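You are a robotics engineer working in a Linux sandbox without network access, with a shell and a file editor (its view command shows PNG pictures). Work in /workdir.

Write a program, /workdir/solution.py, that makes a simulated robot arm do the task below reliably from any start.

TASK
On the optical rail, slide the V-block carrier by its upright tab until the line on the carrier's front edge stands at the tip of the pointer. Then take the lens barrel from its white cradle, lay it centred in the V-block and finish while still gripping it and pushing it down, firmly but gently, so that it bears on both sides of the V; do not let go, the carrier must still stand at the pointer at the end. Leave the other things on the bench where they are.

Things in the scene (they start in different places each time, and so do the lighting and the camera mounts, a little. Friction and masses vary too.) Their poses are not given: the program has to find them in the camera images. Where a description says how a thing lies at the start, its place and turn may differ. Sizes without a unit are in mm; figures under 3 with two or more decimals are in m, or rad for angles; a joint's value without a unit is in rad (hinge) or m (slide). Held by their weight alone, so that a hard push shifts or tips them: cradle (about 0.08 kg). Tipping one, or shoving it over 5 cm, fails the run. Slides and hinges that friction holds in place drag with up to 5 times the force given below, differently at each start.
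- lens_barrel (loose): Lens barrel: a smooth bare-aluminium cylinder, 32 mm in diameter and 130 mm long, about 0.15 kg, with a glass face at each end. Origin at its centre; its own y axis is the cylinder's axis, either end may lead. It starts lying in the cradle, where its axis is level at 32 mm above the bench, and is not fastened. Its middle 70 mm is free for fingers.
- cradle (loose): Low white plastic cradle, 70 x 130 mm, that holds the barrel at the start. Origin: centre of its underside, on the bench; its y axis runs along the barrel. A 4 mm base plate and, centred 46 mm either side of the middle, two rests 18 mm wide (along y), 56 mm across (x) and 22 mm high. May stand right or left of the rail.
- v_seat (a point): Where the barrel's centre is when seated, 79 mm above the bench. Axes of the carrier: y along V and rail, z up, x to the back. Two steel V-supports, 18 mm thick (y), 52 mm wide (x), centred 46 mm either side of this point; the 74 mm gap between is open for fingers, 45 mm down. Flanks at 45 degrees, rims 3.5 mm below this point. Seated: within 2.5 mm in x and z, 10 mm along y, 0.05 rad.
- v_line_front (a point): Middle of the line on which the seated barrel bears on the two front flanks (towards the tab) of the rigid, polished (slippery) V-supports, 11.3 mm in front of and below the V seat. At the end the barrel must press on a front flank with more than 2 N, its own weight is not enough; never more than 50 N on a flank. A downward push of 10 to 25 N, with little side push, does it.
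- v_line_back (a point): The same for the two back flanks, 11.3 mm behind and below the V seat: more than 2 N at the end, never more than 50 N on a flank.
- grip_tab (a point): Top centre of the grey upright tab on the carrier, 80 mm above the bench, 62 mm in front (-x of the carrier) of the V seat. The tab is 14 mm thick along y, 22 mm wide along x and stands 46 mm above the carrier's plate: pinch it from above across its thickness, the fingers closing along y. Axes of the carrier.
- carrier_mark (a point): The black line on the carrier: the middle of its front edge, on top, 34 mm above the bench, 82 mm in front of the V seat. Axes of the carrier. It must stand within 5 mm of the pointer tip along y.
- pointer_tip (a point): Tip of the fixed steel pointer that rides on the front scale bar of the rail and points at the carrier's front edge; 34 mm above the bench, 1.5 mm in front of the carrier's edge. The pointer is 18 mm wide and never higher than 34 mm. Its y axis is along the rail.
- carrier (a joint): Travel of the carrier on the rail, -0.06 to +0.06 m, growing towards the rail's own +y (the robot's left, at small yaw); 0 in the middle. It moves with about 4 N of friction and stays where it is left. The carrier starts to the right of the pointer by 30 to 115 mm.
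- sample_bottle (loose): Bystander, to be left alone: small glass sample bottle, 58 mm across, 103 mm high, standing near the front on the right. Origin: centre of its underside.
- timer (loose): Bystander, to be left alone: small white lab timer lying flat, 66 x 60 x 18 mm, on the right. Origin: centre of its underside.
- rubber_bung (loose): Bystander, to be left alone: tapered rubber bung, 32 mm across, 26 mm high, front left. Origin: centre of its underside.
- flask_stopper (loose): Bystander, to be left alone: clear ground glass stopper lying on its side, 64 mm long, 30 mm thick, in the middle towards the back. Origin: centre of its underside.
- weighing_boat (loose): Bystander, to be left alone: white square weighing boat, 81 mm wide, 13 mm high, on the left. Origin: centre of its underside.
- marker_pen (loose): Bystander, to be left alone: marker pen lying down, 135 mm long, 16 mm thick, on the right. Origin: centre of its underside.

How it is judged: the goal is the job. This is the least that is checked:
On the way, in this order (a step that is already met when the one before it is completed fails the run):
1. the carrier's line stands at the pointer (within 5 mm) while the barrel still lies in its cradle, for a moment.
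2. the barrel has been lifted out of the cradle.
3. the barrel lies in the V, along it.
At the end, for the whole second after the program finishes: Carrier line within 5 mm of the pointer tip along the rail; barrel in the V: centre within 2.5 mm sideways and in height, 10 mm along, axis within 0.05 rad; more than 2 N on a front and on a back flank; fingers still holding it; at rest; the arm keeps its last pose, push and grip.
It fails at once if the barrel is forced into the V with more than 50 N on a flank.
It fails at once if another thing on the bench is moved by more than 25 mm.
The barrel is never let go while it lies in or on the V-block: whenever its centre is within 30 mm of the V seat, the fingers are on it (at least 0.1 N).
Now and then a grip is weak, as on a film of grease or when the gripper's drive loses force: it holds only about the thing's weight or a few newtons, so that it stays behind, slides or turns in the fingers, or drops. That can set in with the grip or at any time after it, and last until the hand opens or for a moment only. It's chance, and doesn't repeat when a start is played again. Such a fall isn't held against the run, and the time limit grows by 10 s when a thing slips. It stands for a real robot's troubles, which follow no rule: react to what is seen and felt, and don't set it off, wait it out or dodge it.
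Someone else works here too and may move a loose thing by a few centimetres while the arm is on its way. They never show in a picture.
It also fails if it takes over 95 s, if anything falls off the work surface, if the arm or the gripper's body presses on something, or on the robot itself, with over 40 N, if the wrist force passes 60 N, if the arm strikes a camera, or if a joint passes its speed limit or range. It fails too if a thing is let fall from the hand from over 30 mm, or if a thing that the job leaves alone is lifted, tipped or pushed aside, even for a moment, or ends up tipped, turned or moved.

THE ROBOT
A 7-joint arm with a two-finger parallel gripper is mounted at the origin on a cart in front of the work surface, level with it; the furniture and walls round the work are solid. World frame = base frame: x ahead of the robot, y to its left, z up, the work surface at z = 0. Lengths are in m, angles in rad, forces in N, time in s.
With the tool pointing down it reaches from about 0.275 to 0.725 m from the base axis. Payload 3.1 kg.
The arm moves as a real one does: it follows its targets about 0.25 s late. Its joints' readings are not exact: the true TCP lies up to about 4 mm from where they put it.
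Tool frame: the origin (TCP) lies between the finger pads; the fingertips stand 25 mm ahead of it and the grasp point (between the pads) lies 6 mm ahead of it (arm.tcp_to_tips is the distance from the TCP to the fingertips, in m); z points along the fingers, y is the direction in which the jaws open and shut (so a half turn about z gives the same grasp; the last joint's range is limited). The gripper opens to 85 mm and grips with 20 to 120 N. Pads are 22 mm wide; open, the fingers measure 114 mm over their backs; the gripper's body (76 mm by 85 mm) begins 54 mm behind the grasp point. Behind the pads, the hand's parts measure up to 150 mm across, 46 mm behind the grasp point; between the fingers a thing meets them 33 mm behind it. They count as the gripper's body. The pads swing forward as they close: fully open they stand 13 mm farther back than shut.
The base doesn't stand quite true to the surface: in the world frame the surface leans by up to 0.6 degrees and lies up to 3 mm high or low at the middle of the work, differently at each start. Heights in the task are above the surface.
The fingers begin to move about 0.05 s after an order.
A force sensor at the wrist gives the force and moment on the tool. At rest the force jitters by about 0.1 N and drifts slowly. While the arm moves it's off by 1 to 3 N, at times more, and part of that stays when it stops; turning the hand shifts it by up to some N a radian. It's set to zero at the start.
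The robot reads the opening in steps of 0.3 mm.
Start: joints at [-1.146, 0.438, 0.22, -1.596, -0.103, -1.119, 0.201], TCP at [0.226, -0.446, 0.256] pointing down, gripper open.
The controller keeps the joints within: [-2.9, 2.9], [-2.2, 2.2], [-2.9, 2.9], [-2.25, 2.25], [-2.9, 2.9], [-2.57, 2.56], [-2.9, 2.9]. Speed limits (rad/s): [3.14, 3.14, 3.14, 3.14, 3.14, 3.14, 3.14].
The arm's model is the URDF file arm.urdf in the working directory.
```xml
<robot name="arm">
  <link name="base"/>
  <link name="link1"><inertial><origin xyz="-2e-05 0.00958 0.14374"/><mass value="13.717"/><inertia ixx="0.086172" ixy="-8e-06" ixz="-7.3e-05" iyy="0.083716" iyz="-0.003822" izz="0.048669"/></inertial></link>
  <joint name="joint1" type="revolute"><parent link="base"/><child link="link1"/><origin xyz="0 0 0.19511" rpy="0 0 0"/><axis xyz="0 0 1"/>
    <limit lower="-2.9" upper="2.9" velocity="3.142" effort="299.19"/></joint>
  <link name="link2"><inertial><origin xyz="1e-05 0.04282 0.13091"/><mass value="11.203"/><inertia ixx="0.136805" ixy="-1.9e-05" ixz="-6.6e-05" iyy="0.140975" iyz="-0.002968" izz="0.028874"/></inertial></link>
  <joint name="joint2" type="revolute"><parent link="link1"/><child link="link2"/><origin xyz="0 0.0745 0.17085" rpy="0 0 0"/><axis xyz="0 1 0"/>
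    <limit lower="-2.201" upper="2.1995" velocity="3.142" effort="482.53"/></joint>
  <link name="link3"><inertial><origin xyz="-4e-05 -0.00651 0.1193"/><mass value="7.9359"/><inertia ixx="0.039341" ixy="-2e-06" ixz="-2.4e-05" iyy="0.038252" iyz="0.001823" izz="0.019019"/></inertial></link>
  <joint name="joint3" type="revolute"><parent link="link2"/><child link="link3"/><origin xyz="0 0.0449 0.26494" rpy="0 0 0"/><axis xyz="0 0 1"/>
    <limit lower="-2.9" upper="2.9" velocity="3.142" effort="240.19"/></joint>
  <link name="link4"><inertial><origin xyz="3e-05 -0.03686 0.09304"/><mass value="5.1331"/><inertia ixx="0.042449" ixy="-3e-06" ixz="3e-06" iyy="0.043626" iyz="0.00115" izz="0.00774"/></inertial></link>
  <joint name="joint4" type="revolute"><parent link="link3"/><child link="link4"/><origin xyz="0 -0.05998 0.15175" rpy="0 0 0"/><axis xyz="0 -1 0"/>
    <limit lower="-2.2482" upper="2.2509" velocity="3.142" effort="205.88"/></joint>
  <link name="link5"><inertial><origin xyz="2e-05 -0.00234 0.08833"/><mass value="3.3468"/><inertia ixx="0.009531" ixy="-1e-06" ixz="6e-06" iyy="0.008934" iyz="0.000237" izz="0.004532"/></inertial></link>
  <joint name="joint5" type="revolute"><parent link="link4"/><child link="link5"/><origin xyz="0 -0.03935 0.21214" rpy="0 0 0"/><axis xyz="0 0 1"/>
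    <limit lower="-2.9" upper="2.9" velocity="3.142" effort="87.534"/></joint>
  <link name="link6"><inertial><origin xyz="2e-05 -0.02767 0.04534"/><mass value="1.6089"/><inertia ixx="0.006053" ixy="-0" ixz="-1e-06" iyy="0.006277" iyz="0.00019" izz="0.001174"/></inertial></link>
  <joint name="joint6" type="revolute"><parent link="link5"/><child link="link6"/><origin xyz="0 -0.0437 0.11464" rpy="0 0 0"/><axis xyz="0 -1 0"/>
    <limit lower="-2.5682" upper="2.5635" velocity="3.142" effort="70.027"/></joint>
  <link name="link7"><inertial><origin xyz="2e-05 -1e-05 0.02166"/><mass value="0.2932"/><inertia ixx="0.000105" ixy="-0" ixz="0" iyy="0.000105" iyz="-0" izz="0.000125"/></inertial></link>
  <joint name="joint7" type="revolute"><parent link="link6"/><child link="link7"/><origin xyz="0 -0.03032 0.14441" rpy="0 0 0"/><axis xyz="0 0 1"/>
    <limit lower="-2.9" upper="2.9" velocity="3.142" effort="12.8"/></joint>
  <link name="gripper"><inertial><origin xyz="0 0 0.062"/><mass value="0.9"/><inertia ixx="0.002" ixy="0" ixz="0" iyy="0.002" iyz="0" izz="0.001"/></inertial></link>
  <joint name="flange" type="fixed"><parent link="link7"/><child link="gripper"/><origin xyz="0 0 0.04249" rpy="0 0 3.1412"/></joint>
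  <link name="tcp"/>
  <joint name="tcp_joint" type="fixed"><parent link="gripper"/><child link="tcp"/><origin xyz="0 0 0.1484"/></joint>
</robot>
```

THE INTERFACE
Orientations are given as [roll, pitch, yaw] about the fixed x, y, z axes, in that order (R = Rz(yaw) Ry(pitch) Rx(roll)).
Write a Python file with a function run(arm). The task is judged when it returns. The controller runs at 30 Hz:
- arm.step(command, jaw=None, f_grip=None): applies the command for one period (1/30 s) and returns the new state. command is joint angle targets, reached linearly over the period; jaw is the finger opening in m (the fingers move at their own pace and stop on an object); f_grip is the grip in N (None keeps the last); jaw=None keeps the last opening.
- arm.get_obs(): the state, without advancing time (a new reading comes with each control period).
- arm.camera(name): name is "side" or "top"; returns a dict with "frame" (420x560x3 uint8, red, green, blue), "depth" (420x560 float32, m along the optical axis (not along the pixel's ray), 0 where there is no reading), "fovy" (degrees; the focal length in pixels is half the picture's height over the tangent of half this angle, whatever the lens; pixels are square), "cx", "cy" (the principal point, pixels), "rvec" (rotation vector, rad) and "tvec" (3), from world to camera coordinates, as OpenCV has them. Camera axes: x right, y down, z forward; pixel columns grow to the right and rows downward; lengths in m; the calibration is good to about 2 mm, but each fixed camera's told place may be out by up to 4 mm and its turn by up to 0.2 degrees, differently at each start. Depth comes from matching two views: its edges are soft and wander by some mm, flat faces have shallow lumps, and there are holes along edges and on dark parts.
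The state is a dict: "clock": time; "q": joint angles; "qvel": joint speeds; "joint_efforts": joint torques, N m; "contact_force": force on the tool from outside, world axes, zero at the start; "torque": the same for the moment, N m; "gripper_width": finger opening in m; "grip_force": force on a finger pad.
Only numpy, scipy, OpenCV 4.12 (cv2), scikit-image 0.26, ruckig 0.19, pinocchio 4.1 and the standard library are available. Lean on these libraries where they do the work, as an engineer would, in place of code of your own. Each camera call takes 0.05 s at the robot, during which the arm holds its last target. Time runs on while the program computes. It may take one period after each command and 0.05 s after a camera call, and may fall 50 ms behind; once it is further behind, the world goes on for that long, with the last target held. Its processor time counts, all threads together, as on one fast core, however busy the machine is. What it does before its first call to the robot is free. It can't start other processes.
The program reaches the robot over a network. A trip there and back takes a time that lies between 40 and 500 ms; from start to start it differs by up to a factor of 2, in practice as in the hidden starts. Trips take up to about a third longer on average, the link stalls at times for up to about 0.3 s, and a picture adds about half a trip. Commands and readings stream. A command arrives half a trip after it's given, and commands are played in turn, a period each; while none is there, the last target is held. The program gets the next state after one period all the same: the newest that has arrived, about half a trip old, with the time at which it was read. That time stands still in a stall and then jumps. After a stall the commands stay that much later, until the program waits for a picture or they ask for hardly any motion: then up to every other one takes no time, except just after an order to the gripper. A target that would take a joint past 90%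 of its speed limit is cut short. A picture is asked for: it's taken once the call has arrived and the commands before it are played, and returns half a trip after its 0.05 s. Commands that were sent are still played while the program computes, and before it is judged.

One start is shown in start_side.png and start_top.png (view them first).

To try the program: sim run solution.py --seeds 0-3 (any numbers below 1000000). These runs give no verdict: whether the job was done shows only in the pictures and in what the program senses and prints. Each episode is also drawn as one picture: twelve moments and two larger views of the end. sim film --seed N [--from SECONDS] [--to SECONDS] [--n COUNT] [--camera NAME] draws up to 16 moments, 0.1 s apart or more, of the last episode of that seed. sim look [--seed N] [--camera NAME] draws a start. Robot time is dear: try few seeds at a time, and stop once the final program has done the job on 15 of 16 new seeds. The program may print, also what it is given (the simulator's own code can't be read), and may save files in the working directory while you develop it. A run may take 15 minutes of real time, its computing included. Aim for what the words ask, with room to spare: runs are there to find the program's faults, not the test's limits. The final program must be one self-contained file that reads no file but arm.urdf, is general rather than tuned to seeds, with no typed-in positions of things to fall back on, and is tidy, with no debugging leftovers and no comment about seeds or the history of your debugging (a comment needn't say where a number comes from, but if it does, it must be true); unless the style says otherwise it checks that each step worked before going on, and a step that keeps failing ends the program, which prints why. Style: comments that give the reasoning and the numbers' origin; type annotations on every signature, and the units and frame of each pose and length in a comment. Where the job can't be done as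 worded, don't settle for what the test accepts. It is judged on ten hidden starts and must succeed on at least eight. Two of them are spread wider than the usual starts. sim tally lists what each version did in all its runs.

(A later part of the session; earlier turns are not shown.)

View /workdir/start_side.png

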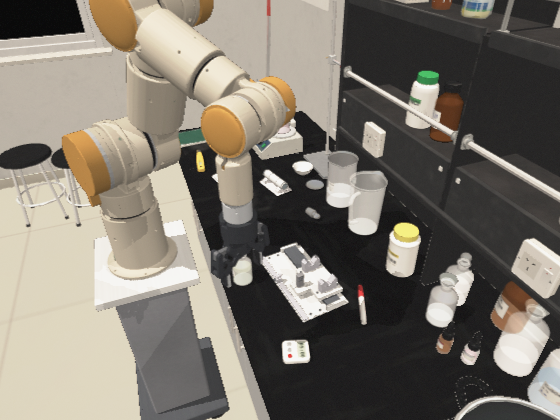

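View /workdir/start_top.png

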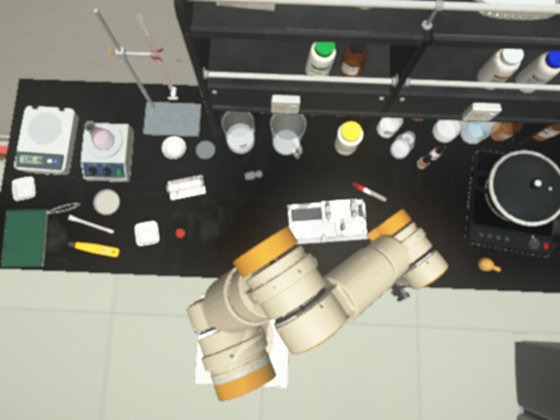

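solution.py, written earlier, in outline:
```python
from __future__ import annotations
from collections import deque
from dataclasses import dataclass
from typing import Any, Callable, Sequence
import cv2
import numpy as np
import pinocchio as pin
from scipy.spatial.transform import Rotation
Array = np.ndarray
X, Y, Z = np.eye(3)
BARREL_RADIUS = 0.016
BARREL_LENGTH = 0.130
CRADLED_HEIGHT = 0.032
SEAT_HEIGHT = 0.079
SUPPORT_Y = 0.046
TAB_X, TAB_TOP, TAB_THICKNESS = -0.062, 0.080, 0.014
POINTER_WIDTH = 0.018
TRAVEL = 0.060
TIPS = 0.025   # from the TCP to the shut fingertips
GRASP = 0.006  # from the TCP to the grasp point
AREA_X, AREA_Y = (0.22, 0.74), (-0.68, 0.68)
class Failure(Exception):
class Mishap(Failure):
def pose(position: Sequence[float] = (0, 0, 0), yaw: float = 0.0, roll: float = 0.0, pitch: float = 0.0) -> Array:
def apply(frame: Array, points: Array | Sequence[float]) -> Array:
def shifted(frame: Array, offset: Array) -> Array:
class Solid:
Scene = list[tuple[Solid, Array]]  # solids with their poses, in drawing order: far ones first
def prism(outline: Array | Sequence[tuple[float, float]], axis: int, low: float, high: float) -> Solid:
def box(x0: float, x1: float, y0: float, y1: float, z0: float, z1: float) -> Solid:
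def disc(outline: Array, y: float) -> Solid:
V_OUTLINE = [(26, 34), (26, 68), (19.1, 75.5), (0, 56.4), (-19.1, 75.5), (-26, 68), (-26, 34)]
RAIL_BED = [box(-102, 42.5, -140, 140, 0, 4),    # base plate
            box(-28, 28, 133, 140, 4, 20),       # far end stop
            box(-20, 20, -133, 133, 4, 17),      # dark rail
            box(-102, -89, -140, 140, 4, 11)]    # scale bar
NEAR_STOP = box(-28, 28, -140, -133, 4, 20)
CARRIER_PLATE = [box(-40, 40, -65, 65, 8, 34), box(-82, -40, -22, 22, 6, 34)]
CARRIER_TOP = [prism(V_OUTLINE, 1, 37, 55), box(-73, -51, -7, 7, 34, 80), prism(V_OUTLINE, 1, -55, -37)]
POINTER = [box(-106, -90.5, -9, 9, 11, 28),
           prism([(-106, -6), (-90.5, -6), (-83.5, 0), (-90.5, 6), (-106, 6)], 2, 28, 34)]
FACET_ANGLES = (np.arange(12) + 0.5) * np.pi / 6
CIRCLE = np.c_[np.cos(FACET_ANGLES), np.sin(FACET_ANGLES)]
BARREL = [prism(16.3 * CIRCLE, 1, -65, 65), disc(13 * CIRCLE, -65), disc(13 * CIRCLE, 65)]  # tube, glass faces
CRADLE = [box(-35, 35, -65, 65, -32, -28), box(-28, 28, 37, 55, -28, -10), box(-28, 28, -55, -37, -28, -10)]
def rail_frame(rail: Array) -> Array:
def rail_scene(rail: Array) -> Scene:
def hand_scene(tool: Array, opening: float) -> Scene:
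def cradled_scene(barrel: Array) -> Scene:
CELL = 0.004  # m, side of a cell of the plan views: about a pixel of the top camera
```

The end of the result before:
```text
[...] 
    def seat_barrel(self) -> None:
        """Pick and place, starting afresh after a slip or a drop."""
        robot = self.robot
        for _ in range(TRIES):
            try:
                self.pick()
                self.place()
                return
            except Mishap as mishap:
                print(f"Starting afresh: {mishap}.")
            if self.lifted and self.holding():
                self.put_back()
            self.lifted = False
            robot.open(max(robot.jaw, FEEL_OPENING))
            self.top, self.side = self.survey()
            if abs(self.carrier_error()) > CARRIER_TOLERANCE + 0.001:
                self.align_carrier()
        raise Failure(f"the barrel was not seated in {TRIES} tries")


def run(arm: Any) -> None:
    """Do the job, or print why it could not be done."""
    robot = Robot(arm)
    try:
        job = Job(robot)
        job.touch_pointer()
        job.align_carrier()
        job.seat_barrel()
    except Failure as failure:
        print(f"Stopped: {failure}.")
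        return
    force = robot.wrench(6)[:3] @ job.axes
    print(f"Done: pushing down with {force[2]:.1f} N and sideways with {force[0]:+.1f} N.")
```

```bash
cd /workdir; python - <<'E'
import solution as S, numpy as np
class A:
    def get_obs(s): return {'q':np.array([-1.146,0.438,0.22,-1.596,-0.103,-1.119,0.201])}
r=S.Robot(A())
for q3 in (-.9,-.6,-.3,0,.22,.5,.8,1.1):
  out=[]
  for z in (.038,.085,.24):
    seed=r.home.copy();seed[0]=0;seed[2]=q3;seed[6]=0;last=None
    try:
      for rad in np.arange(.5,.2,-.005):
        seed=r.inverse(S.hand_down([rad,0,z],0),seed);last=rad
    except S.Failure: pass
    out.append(round(last,3))
    if z==.038:qq=seed.round(2)
  print(q3,out,qq)
E
```

```text
-0.9 [np.float64(0.205), np.float64(0.205), np.float64(0.205)] [ 0.57  1.17 -0.9  -2.21  1.62 -0.81 -1.52]
-0.6 [np.float64(0.22), np.float64(0.225), np.float64(0.21)] [ 0.45  0.92 -0.6  -2.22  1.38 -0.47 -1.29]
-0.3 [np.float64(0.26), np.float64(0.28), np.float64(0.24)] [ 0.35  0.76 -0.3  -2.22  0.86 -0.27 -0.71]
0 [np.float64(0.345), np.float64(0.34), np.float64(0.275)] [ 0.16  0.68  0.   -2.22 -0.   -0.24  0.16]
0.22 [np.float64(0.395), np.float64(0.38), np.float64(0.3)] [-0.05  0.65  0.22 -2.22 -0.44 -0.31  0.56]
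0.5 [np.float64(0.435), np.float64(0.42), np.float64(0.33)] [-0.29  0.65  0.5  -2.23 -0.75 -0.44  0.83]
0.8 [np.float64(0.47), np.float64(0.455), np.float64(0.365)] [-0.52  0.69  0.8  -2.22 -0.93 -0.61  0.98]
1.1 [np.float64(0.495), np.float64(0.485), np.float64(0.395)] [-0.71  0.79  1.1  -2.22 -1.05 -0.82  1.1 ]
```

```bash
cd /workdir/dev; cat p2_robot.py
```

```bash
cd /workdir/dev; cat p3_task.py
```

```bash
cd /workdir/dev; cat p1_vision.py; cat rec.py; sim tally
```

```text


# ---------------------------------------------------------------------------------------------------
# The arm
# ---------------------------------------------------------------------------------------------------

PERIOD = 1 / 30      # s
SWING_HEIGHT = 0.24  # m, of the TCP; the beakers at the back of the bench stand about 0.19 m high


def hand_down(position: Array, yaw: float) -> Array:
    """Tool pose pointing down at a world position (m); at yaw 0 (rad) the jaws close along world y."""
    return pose(position, yaw, np.pi)


def at_height(frame: Array, height: float) -> Array:
    """A pose moved straight up or down to a world height, m."""
    return shifted(frame, (height - frame[2, 3]) * Z)


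def smooth_steps(duration: float) -> Array:
    """Progress from 0 to 1 at each period of a minimum-jerk move of `duration` s; it peaks at 1.875 x the mean rate."""
    count = max(int(np.ceil(duration / PERIOD)), 1)
    time = np.arange(1, count + 1) / count
    return time ** 3 * (10 - 15 * time + 6 * time ** 2)


class Robot:
    """Streams tool poses to the arm and keeps its latest readings.

    In contact the arm is stiff (roughly 10 N for 1 mm of target), its joints stick, and it answers about
    0.4 s late. So it meets things at 6 to 12 mm/s, and goes by its readings, not its targets, while it touches.
    """
    FREE_JOINTS = [0, 1, 3, 4, 5, 6]  # joint 3 keeps its angle, which keeps the elbow up and the solution unique

    def __init__(self, arm: Any) -> None:
        self.model = pin.buildModelFromUrdf("arm.urdf")
        self.data = self.model.createData()
        self.tcp_id = self.model.getFrameId("tcp")
        self.arm = arm
        self.state = arm.get_obs()
        self.joints = np.array(self.state["q"], float)  # last commanded, rad
        self.home = self.joints.copy()
        self.target = self.forward(self.joints)  # last commanded tool pose
        self.jaw, self.grip = 0.085, 20.0  # commanded opening (m) and grip (N)
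        self.readings: deque[Array] = deque([np.zeros(6)], maxlen=6)  # the last raw forces and moments
        self.bias = np.zeros(6)
        self.fresh = True  # False while the link stalls and the readings stand still

    def forward(self, joints: Array) -> Array:
        """Tool pose at joint angles, rad."""
        pin.framesForwardKinematics(self.model, self.data, np.asarray(joints, float))
        return self.data.oMf[self.tcp_id].homogeneous.copy()

    def inverse(self, goal: Array, seed: Array) -> Array:
        """Joint angles (rad) near `seed` that give a tool pose."""
        joints = seed.copy()
        for _ in range(60):
            now = self.forward(joints)
            error = np.r_[goal[:3, 3] - now[:3, 3], pin.log3(goal[:3, :3] @ now[:3, :3].T)]
            if np.abs(error).max() < 1e-6:
                if np.all(joints > self.model.lowerPositionLimit + 0.02) \
                        and np.all(joints < self.model.upperPositionLimit - 0.02):
                    return joints
                break
            jacobian = pin.computeFrameJacobian(self.model, self.data, joints, self.tcp_id, pin.LOCAL_WORLD_ALIGNED)
            step = np.linalg.lstsq(jacobian[:, self.FREE_JOINTS], error, rcond=None)[0]
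            joints[self.FREE_JOINTS] += step * min(1.0, 0.3 / np.abs(step).max())
        raise Failure(f"the arm cannot reach {goal[:3, 3].round(3)}")

    @property
    def tcp(self) -> Array:
        """Tool pose by the joints' readings."""
        return self.forward(self.state["q"])

    @property
    def width(self) -> float:
        """Finger opening, m."""
        return float(self.state["gripper_width"])

    def wrench(self, samples: int = 2) -> Array:
        """Force (N) and moment (N m) on the tool since the last tare, world axes; mean of the last samples."""
        return np.mean(list(self.readings)[-samples:], axis=0) - self.bias

    def tare(self) -> None:
        """Come to rest and take the load as zero. Moves leave an error of a few N, so this precedes each touch."""
        self.settle(0.001)
        self.wait(self.readings.maxlen * PERIOD)
        self.bias = np.mean(self.readings, axis=0)

    def _step(self) -> None:
        """Send the commanded joints and jaw for one period."""
        before = self.state["clock"]
        self.state = self.arm.step(self.joints, jaw=self.jaw, f_grip=self.grip)
        self.fresh = self.state["clock"] > before
        self.readings.append(np.r_[self.state["contact_force"], self.state["torque"]])

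    def send(self, target: Array) -> None:
        """Command a tool pose for one period."""
        self.joints, self.target = self.inverse(target, self.joints), target
        self._step()

    def wait(self, duration: float) -> None:
        """Hold the target for `duration` s."""
        for _ in range(round(duration / PERIOD)):
            self._step()

    def settle(self, tolerance: float) -> None:
        """Wait, for 1.5 s at most, until the lagging arm is within `tolerance` m of its target."""
        for _ in range(45):
            if np.linalg.norm(self.tcp[:3, 3] - self.target[:3, 3]) < tolerance:
                return
            self._step()

    def swing(self, joints: Array) -> None:
        """Rise clear of the bench, then move to joint angles (rad), peaking at 1.5 rad/s (the last joint at 2.3)."""
        if self.target[2, 3] < SWING_HEIGHT - 0.01:
            self.move(at_height(self.target, SWING_HEIGHT), 0.3)
        start = self.joints
        for progress in smooth_steps(max(np.max(1.875 * np.abs(joints - start) / ([1.5] * 6 + [2.3])), 0.8)):
            self.joints = start + progress * (joints - start)
            self._step()
        self.target = self.forward(self.joints)

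    def travel(self, goal: Array) -> None:
        """Swing to above a tool pose, and come down to it."""
        seed = self.home.copy()
        seed[0] = np.arctan2(goal[1, 3], goal[0, 3])
        seed[6] = seed[0] - np.arctan2(goal[1, 0], goal[0, 0])
        self.swing(self.inverse(at_height(goal, SWING_HEIGHT), seed))
        self.move(goal, 0.28)

    def move(self, goal: Array, speed: float, stop: Callable[[], bool] = lambda: False) -> bool:
        """Straight move to a tool pose, peaking at `speed` m/s. False if `stop` cut it short."""
        start = self.target
        shift = goal[:3, 3] - start[:3, 3]
        turn = pin.log3(goal[:3, :3] @ start[:3, :3].T)
        for progress in smooth_steps(max(1.875 * np.linalg.norm(shift) / speed, 1.875 * np.linalg.norm(turn), 0.3)):
            if stop():
                return False
            between = shifted(start, progress * shift)
            between[:3, :3] = pin.exp3(progress * turn) @ start[:3, :3]
            self.send(between)
        return True

    def creep(self, goal: Array, speed: float, limit: float, linger: float = 0.0) -> bool:
        """Shift straight to a tool pose at `speed` m/s, and keep watch for `linger` s while the arm catches up.

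        False if it met a force of `limit` N; the arm then stays where it is.
        """
        way = goal[:3, 3] - self.target[:3, 3]
        count = max(int(np.ceil(np.linalg.norm(way) / speed / PERIOD)), 1)
        done = 0
        while np.linalg.norm(self.wrench()[:3]) < limit:
            if done == count + round(linger / PERIOD):
                return True
            done += bool(self.fresh)
            self.send(shifted(goal, way * (min(done / count, 1) - 1)))
        self.halt()
        return False

    def halt(self) -> None:
        """Drop the lead that the target has over the arm."""
        self.send(shifted(self.target, self.tcp[:3, 3] - self.target[:3, 3]))

    def close(self, opening: float, speed: float, stop: Callable[[], bool] = lambda: False) -> bool:
        """Close the fingers to `opening` m at `speed` m/s. False if `stop` cut it short."""
        while self.jaw > opening:
            if stop():
                return False
            self.jaw = max(opening, self.jaw - speed * PERIOD * self.fresh)
            self._step()
        return True

    def open(self, opening: float) -> None:
        """Open the fingers to `opening` m, and wait until they have."""
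        self.jaw = opening
        for _ in range(45):
            if self.width > opening - 0.002:
                return
            self._step()
        raise Failure("the fingers do not open")

    def look(self, name: str) -> Picture:
        """A picture from the "top" or the "side" camera."""
        return Picture(name, self.arm.camera(name))

    def stand_aside(self) -> None:
        """Swing out to the right of the cart, where the arm hides the bench from neither camera."""
        self.swing(np.r_[-1.75, self.home[1:]])
        self.settle(0.02)
```

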